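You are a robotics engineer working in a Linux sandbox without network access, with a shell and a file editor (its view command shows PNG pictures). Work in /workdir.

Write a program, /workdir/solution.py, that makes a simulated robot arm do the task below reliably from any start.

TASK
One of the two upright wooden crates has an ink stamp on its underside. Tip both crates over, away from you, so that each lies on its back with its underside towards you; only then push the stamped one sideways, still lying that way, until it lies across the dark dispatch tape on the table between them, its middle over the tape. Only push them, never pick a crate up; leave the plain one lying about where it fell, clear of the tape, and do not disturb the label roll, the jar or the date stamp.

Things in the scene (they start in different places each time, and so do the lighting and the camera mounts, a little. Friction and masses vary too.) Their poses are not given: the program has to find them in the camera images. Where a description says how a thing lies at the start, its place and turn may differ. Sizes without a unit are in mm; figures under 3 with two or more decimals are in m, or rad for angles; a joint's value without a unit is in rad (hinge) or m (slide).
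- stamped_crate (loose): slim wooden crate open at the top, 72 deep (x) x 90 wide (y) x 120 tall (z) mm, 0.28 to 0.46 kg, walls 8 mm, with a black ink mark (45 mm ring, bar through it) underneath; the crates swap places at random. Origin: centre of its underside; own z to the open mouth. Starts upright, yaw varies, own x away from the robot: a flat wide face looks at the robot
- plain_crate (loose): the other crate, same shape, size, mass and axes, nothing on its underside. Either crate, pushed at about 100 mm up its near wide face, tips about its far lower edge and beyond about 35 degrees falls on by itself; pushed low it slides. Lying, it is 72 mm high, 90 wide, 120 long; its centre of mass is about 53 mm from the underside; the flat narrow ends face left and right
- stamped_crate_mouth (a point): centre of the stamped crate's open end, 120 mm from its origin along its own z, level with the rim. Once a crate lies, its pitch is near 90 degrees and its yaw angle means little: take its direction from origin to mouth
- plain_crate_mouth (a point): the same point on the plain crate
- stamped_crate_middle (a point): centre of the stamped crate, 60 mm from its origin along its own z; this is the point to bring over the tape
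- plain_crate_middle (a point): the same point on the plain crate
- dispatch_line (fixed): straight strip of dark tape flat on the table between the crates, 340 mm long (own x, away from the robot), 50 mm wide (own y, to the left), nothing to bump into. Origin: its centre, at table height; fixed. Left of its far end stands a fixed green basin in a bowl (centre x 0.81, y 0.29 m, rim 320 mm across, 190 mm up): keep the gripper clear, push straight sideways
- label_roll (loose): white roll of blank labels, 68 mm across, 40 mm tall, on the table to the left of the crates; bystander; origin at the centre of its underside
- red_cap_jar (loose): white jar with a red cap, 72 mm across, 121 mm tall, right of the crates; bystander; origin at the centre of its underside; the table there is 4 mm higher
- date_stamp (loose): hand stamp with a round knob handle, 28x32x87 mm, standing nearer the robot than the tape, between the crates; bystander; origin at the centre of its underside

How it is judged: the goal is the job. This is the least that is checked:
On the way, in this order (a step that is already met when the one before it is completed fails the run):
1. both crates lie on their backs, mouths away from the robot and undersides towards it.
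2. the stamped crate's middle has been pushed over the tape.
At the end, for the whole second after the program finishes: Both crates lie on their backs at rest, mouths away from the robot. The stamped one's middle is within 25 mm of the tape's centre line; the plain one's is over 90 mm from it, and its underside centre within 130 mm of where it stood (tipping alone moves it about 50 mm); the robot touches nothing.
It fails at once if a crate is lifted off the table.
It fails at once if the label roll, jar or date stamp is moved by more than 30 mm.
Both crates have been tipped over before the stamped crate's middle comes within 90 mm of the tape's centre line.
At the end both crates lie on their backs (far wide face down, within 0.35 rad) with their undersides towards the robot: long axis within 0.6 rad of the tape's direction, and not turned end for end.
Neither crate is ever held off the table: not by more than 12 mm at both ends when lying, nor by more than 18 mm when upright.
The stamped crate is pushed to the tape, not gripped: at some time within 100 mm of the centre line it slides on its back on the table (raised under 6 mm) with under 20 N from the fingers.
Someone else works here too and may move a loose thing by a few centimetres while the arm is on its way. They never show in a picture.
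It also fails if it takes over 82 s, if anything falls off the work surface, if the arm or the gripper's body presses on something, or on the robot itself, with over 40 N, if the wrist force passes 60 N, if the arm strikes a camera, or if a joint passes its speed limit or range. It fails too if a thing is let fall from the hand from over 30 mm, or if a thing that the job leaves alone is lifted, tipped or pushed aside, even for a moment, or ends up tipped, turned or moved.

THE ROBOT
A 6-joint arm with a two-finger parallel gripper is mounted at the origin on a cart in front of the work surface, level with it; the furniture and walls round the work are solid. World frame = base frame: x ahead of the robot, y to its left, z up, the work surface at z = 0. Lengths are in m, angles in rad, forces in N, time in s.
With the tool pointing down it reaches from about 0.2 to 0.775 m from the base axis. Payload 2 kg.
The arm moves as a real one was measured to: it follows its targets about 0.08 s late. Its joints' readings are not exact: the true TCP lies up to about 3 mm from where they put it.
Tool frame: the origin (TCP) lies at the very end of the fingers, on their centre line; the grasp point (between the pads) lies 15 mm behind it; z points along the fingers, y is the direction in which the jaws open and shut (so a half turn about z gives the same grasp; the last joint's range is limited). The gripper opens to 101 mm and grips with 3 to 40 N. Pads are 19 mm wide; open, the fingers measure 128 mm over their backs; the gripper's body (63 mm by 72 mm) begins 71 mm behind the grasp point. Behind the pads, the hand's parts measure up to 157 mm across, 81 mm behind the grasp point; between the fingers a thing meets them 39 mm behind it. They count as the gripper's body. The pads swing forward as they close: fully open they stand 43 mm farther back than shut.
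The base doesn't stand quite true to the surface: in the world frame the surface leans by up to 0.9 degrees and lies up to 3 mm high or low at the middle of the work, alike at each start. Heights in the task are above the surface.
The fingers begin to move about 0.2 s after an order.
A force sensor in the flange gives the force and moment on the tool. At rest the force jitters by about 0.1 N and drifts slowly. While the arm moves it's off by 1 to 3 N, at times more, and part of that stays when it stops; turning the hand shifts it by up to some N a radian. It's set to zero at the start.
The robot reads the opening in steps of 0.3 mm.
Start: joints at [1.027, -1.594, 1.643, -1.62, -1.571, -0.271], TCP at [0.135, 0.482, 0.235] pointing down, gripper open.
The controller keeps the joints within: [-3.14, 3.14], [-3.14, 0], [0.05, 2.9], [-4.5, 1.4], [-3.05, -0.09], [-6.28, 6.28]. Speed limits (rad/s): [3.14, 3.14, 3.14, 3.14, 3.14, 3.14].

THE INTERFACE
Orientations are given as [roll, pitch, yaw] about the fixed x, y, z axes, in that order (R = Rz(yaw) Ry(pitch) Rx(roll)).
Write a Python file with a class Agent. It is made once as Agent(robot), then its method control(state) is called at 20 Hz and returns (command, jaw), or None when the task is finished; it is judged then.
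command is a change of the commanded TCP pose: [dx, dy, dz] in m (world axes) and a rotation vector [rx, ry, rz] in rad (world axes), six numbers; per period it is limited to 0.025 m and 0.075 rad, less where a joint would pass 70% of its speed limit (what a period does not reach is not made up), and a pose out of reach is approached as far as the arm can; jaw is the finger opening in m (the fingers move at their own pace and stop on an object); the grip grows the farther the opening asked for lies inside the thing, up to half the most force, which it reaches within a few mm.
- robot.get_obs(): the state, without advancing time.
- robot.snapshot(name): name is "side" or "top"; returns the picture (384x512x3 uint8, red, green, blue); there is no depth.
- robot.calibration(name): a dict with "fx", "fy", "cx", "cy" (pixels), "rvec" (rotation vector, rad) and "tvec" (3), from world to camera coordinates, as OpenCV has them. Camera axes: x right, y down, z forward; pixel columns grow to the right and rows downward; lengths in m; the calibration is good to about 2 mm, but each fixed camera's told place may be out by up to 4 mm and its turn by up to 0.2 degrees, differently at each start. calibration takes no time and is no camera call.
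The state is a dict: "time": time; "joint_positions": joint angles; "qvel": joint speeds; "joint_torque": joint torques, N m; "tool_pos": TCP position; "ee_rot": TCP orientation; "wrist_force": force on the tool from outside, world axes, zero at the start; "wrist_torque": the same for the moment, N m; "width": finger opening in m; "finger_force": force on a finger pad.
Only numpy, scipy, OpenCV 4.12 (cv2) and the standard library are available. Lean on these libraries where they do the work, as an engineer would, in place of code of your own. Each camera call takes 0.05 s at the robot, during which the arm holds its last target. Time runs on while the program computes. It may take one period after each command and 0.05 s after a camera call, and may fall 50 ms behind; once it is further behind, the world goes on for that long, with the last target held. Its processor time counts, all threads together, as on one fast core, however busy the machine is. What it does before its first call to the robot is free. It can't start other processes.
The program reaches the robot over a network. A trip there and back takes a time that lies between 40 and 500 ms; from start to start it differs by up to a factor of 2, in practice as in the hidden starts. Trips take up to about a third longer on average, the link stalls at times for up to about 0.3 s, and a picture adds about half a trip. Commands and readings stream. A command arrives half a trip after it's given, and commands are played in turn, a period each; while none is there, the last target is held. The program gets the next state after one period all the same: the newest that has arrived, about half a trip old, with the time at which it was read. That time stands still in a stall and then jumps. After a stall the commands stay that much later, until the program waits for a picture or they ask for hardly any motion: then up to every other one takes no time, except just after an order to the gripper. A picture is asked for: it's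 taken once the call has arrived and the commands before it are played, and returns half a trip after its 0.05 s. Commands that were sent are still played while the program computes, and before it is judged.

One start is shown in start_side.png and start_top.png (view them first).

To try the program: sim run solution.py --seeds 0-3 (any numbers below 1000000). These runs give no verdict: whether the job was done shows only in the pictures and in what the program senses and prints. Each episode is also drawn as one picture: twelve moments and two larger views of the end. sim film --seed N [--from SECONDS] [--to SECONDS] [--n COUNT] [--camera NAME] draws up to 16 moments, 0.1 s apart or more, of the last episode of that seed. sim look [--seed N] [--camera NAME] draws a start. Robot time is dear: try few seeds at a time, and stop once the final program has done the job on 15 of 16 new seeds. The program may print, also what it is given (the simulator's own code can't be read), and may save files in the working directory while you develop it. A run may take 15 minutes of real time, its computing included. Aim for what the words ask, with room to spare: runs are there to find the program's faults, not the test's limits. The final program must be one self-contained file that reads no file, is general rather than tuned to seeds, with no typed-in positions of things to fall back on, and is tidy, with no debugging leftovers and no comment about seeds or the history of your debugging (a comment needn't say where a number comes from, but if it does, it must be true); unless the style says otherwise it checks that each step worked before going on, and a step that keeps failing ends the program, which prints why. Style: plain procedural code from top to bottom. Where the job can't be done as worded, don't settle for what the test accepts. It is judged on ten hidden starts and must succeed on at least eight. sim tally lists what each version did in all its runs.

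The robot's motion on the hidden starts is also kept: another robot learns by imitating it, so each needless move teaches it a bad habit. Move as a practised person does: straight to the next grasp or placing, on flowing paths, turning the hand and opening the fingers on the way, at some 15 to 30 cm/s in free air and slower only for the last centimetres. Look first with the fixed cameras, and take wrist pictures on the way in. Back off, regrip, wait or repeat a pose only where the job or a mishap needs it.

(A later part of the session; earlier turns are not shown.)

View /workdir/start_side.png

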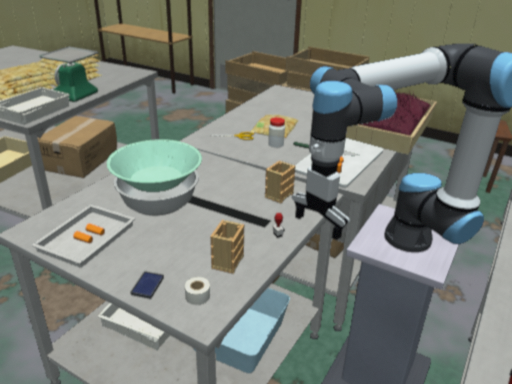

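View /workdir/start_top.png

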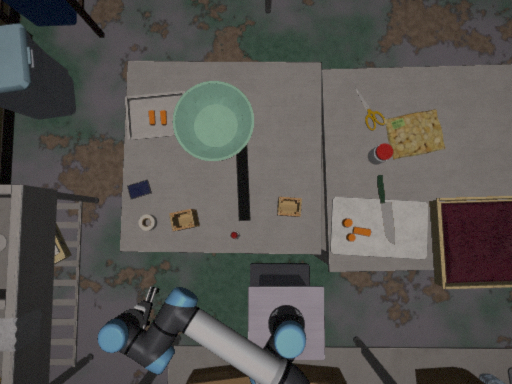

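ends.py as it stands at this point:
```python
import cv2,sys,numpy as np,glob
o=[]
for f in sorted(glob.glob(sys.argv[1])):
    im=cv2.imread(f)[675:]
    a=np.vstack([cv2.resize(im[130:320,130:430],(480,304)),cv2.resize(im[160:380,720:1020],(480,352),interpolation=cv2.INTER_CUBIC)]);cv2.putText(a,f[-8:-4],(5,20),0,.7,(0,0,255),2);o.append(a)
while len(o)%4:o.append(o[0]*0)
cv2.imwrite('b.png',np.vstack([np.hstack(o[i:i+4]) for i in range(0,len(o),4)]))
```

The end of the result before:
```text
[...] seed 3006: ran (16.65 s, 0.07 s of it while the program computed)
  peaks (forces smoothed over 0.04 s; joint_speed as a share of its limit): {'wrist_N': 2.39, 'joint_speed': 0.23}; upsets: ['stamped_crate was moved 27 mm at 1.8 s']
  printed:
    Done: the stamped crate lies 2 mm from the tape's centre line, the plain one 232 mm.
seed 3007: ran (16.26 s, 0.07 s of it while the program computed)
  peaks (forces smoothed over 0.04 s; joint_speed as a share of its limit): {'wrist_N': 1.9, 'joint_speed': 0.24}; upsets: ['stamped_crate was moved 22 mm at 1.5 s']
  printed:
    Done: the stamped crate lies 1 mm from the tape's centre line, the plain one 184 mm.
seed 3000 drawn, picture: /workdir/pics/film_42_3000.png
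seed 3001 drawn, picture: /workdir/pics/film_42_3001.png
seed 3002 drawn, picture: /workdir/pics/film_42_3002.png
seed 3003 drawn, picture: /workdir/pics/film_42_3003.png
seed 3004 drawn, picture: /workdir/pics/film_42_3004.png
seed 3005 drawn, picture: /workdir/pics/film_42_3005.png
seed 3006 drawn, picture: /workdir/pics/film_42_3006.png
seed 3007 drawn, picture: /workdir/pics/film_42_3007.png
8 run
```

```bash
cd /workdir; python3 ends.py 'pics/film_42_*'; cp b.png c.png; sim run solution.py --seeds 3008-3015 | tee o.txt; n=$(grep -o 'film_[0-9]*_' o.txt | head -1); python3 ends.py "pics/${n}*"
```

View /workdir/c.png

View /workdir/b.png

```text
seed 3008: ran (15.41 s, 0.07 s of it while the program computed)
  peaks (forces smoothed over 0.04 s; joint_speed as a share of its limit): {'wrist_N': 8.21, 'joint_speed': 0.41}; upsets: ['stamped_crate was moved 26 mm at 5.6 s']
  printed:
    Done: the stamped crate lies 4 mm from the tape's centre line, the plain one 267 mm.
seed 3009: ran (14.63 s, 0.07 s of it while the program computed)
  peaks (forces smoothed over 0.04 s; joint_speed as a share of its limit): {'wrist_N': 7.13, 'joint_speed': 0.41}; upsets: ['stamped_crate was moved 21 mm at 4.9 s']
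  printed:
    Done: the stamped crate lies 2 mm from the tape's centre line, the plain one 219 mm.
seed 3010: ran (16.37 s, 0.07 s of it while the program computed)
  peaks (forces smoothed over 0.04 s; joint_speed as a share of its limit): {'wrist_N': 3.65, 'joint_speed': 0.23}; upsets: ['stamped_crate was moved 18 mm at 1.6 s']
  printed:
    Done: the stamped crate lies 4 mm from the tape's centre line, the plain one 195 mm.
seed 3011: ran (15.22 s, 0.12 s of it while the program computed)
  peaks (forces smoothed over 0.04 s; joint_speed as a share of its limit): {'wrist_N': 4.33, 'joint_speed': 0.41}; upsets: ['stamped_crate was moved 27 mm at 4.9 s']
  printed:
    Done: the stamped crate lies 1 mm from the tape's centre line, the plain one 166 mm.
seed 3012: ran (15.7 s, 0.07 s of it while the program computed)
  peaks (forces smoothed over 0.04 s; joint_speed as a share of its limit): {'wrist_N': 2.31, 'joint_speed': 0.28}
  printed:
    Done: the stamped crate lies 1 mm from the tape's centre line, the plain one 178 mm.
seed 3013: ran (14.22 s, 0.07 s of it while the program computed)
  peaks (forces smoothed over 0.04 s; joint_speed as a share of its limit): {'wrist_N': 2.72, 'joint_speed': 0.22}
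  printed:
    Done: the stamped crate lies 5 mm from the tape's centre line, the plain one 221 mm.
seed 3014: ran (15.59 s, 0.12 s of it while the program computed)
  peaks (forces smoothed over 0.04 s; joint_speed as a share of its limit): {'wrist_N': 2.69, 'joint_speed': 0.25}; upsets: ['stamped_crate was moved 22 mm at 1.3 s']
  printed:
    Done: the stamped crate lies 7 mm from the tape's centre line, the plain one 187 mm.
seed 3015: ran (15.12 s, 0.13 s of it while the program computed)
  peaks (forces smoothed over 0.04 s; joint_speed as a share of its limit): {'wrist_N': 2.35, 'joint_speed': 0.27}; upsets: ['stamped_crate was moved 17 mm at 1.2 s']
  printed:
    Done: the stamped crate lies 7 mm from the tape's centre line, the plain one 236 mm.
seed 3008 drawn, picture: /workdir/pics/film_50_3008.png
seed 3009 drawn, picture: /workdir/pics/film_50_3009.png
seed 3010 drawn, picture: /workdir/pics/film_50_3010.png
seed 3011 drawn, picture: /workdir/pics/film_50_3011.png
seed 3012 drawn, picture: /workdir/pics/film_50_3012.png
seed 3013 drawn, picture: /workdir/pics/film_50_3013.png
seed 3014 drawn, picture: /workdir/pics/film_50_3014.png
seed 3015 drawn, picture: /workdir/pics/film_50_3015.png
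8 run
```

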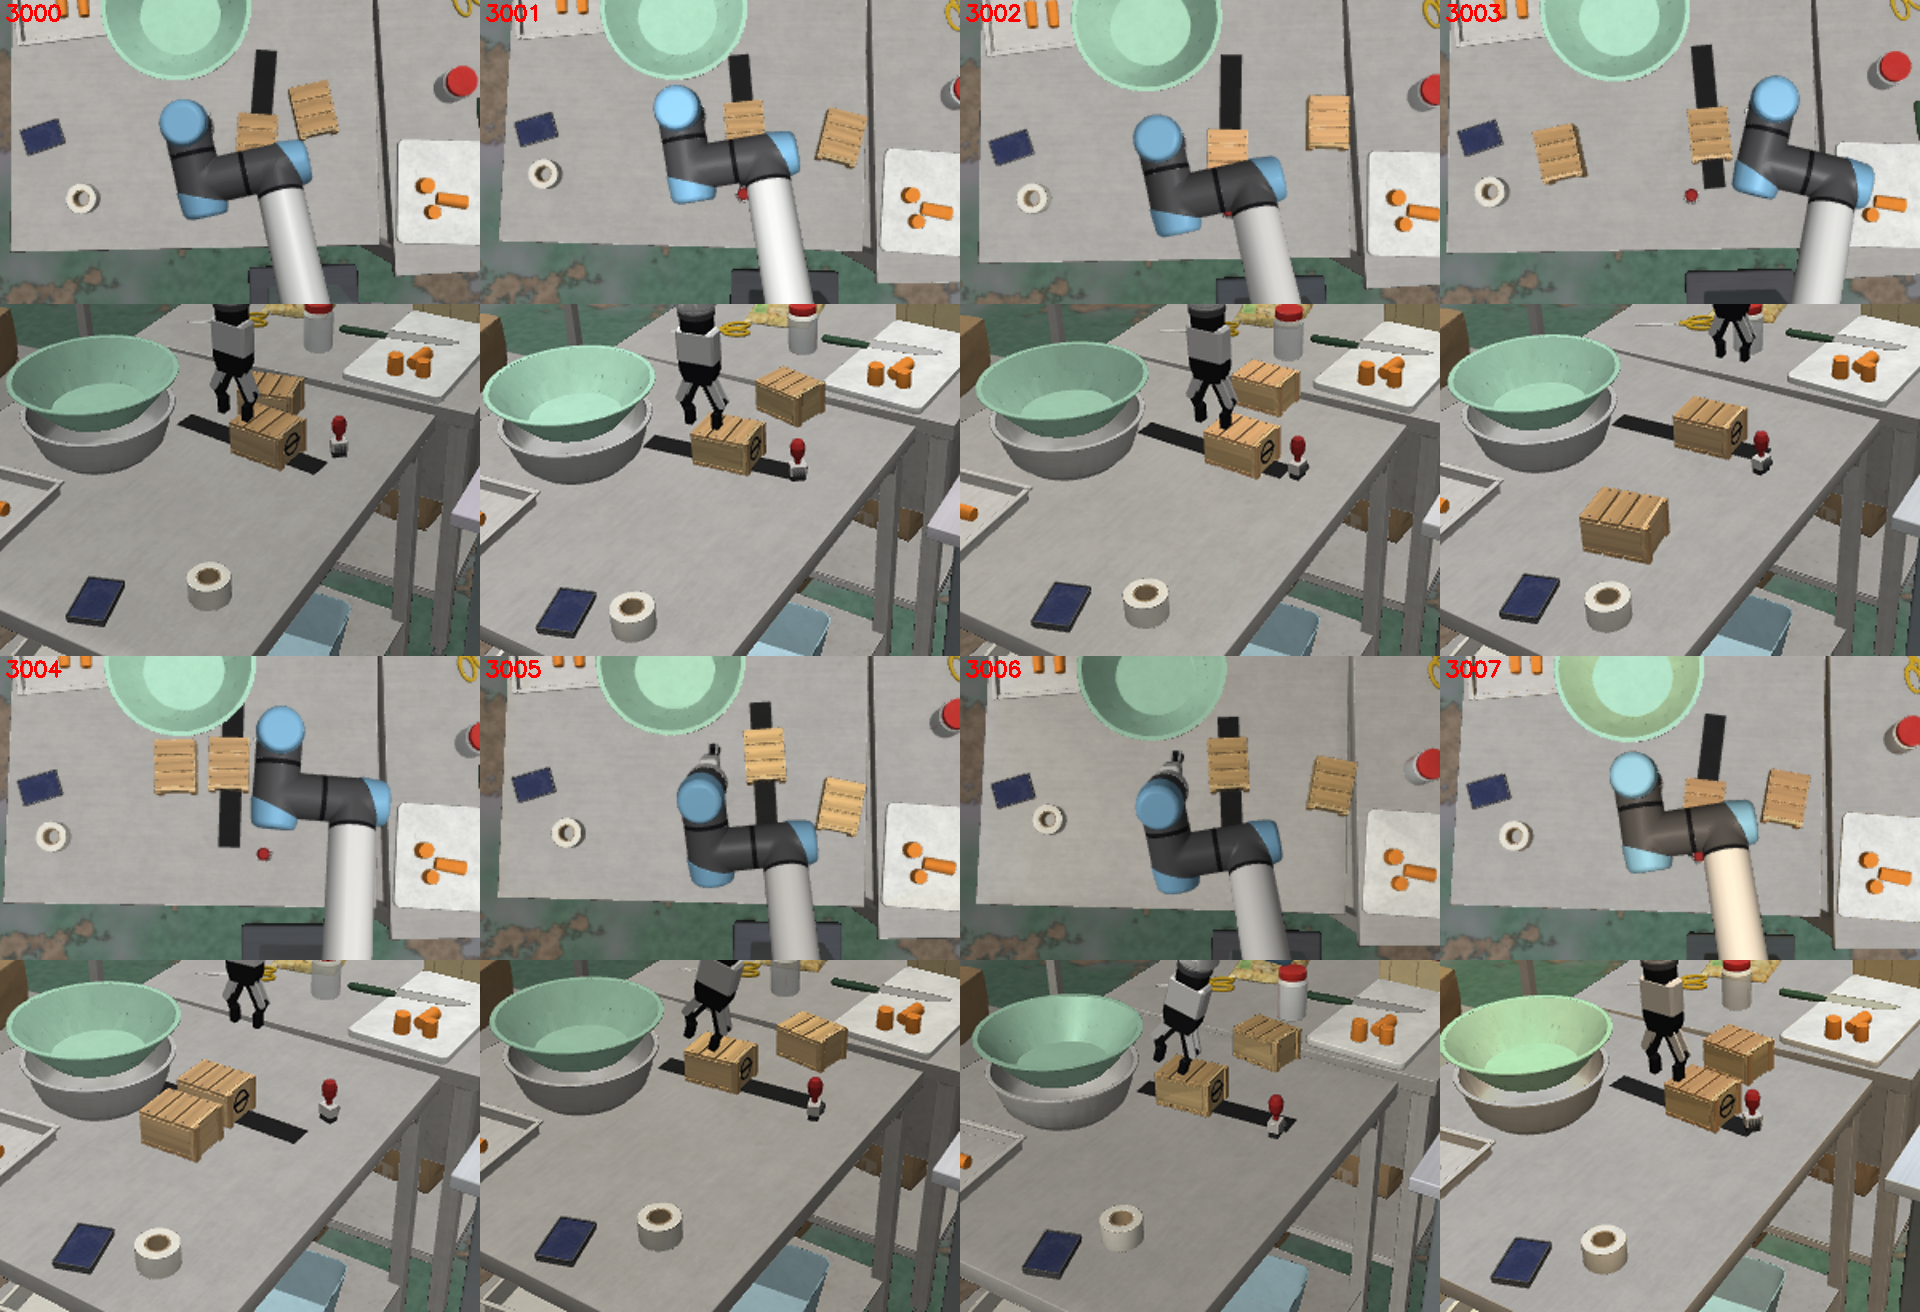

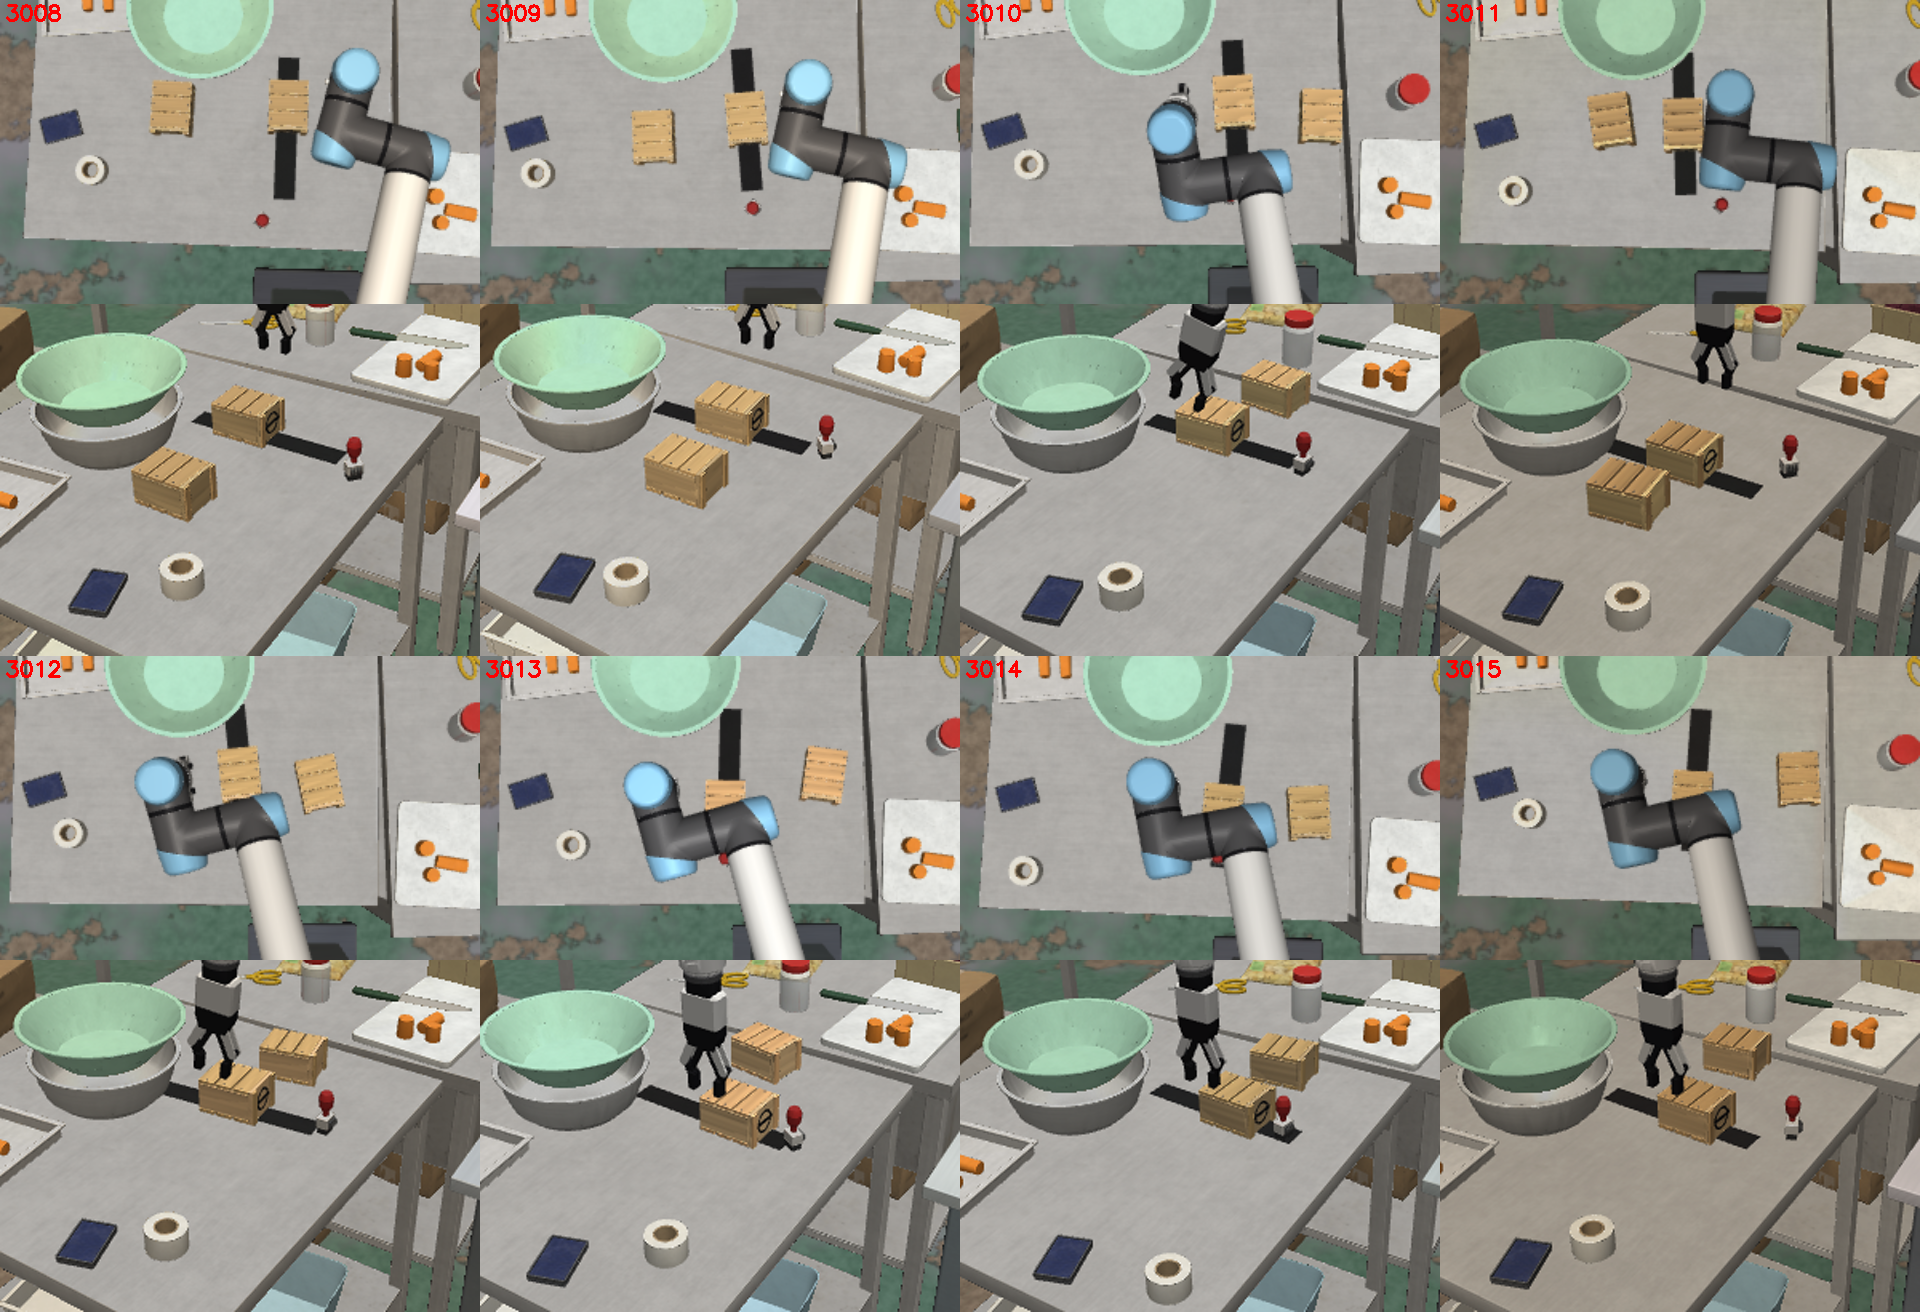

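```bash
cd /workdir; rm -f l.txt; for s in 3002 3007 3013 3014; do sim film --seed $s --n 2 --camera side | awk '{print $2}' >> l.txt; done; python3 -c "
import cv2,numpy as np
o=[cv2.imread(f.strip()) for f in open('l.txt')];print(o[0].shape)
for im in o:
    w=im.shape[1]//2
    for h in (im[:,:w],im[:,w:2*w]):
        h=h.astype(int);H,W=h.shape[:2];m=(h[...,2]>2.2*h[...,1])&(h[...,2]>2.2*h[...,0])&(h[...,2]>50);m[:int(H*.5)]=0;m[int(H*.68):]=0;m[:,int(W*.65):]=0;m[:,:int(W*.4)]=0
        print(np.argwhere(m).mean(0).round(2),m.sum(),end=' ')
    print()
cv2.imwrite('a.png',np.vstack([np.hstack(o[:2]),np.hstack(o[2:])]))"; sim tally; awk 'length>102' solution.py; grep -n -i "seed\|debug" solution.py
```

View /workdir/a.png

```text
(450, 1200, 3)
[249.28 330.65] 100 [249.28 330.65] 100 
[247.5  314.79] 101 [247.5  314.79] 101 
[257.9  315.83] 109 [257.9  315.83] 109 
[251.7 321.5] 100 [251.66 321.41] 102 
version 1, probe.py: 8 runs, on seeds 0-7; peak wrist force 0 N, highest fall 0 mm, largest shift of a thing to be left alone 0 mm
version 2, dbg.py: 3 runs, on seeds 0-2; peak wrist force 0 N, highest fall 0 mm, largest shift of a thing to be left alone 0 mm
version 3, dbg.py: 2 runs, on seeds 0-1; peak wrist force 9 N, highest fall 3 mm, largest shift of a thing to be left alone 0 mm
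version 4, dbg.py: 6 runs, on seeds 2-5,102,115; peak wrist force 8 N, highest fall 2 mm, largest shift of a thing to be left alone 0 mm
version 5, dbg.py: 4 runs, on seeds 102,108,139,156; peak wrist force 9 N, highest fall 2 mm, largest shift of a thing to be left alone 0 mm
version 6, dbg2.py: 1 runs, on seeds 114; peak wrist force 3 N, highest fall 2 mm, largest shift of a thing to be left alone 0 mm
version 7, solution.py: 8 runs, on seeds 2000-2007; peak wrist force 7 N, highest fall 3 mm, largest shift of a thing to be left alone 0 mm
version 8, probe.py: 1 runs, on seeds 2003; peak wrist force 0 N, highest fall 0 mm, largest shift of a thing to be left alone 0 mm
version 9, solution.py as it stands: 17 runs, on seeds 2003,3000-3015; peak wrist force 8 N, highest fall 3 mm, largest shift of a thing to be left alone 0 mm
```

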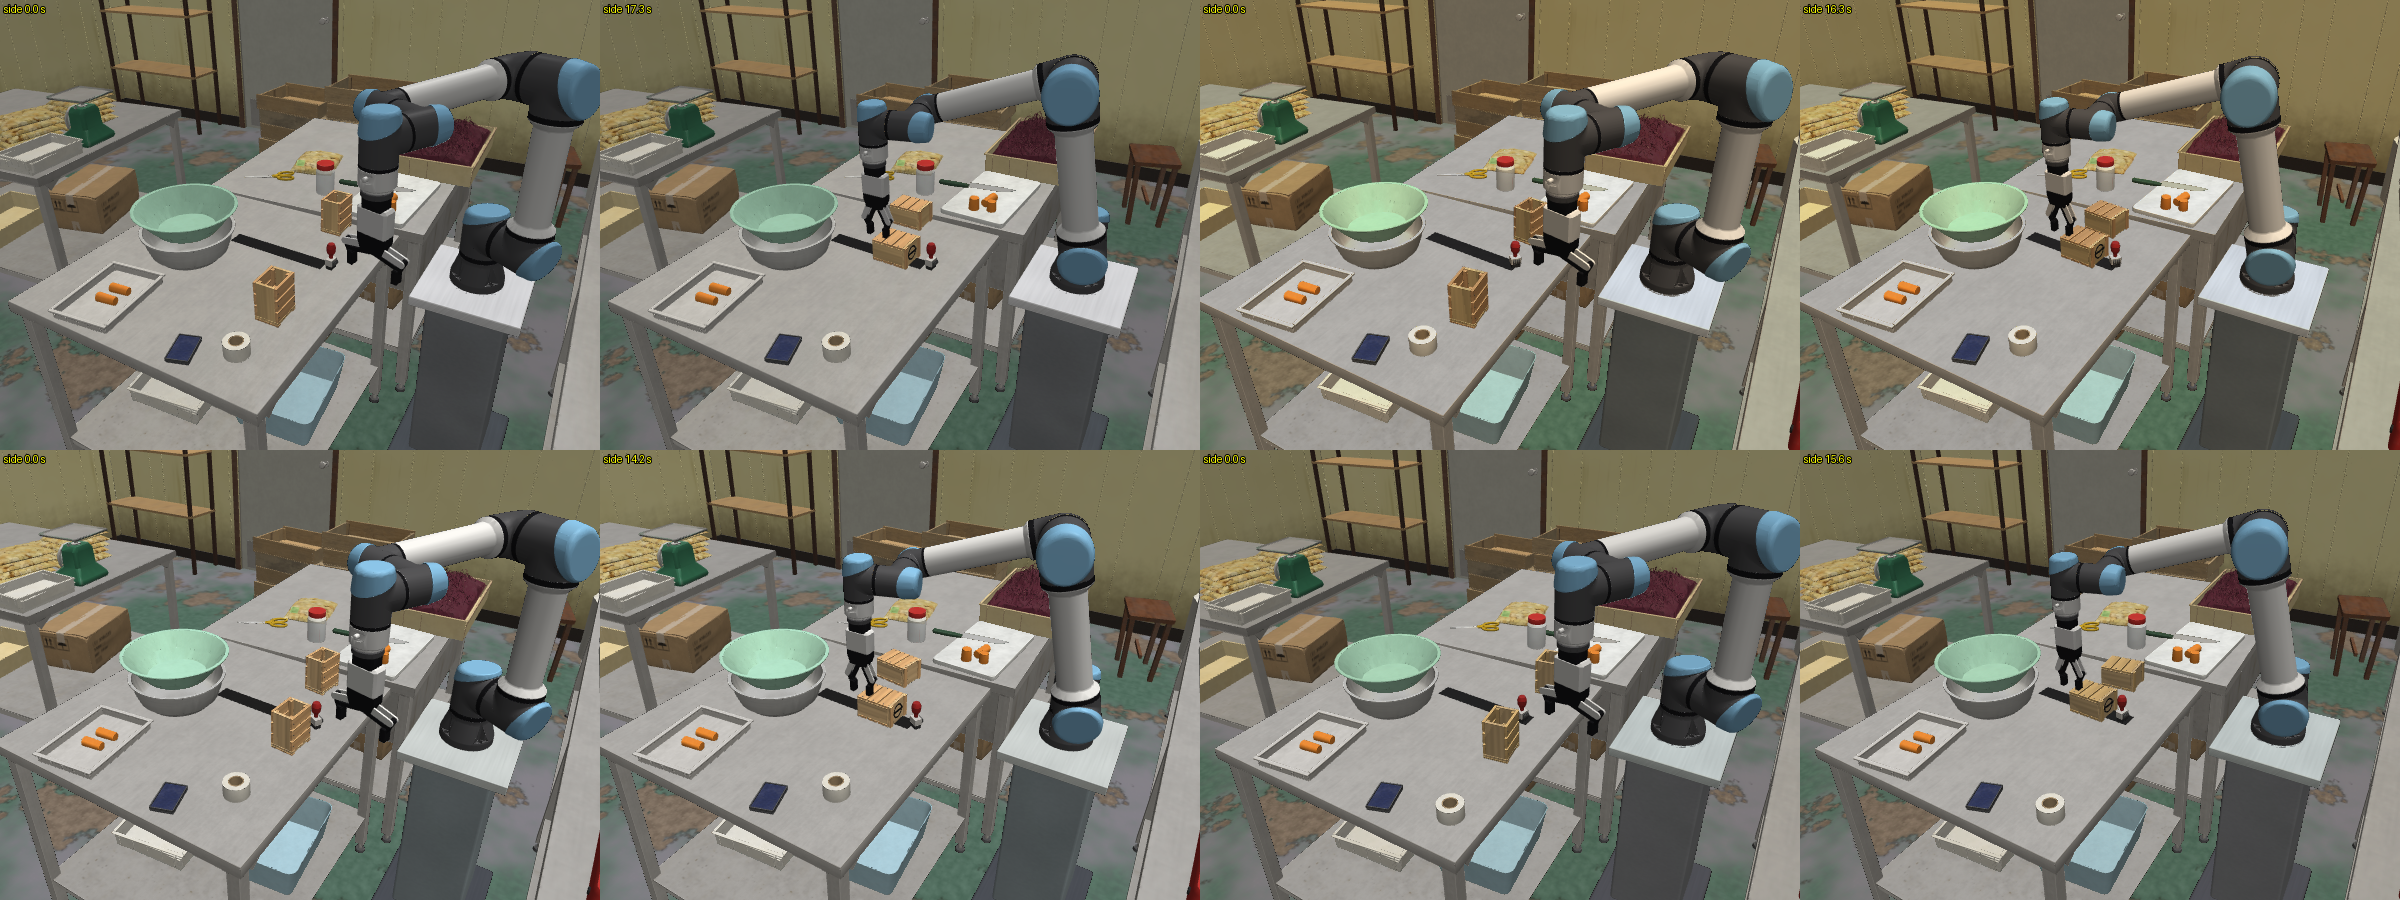

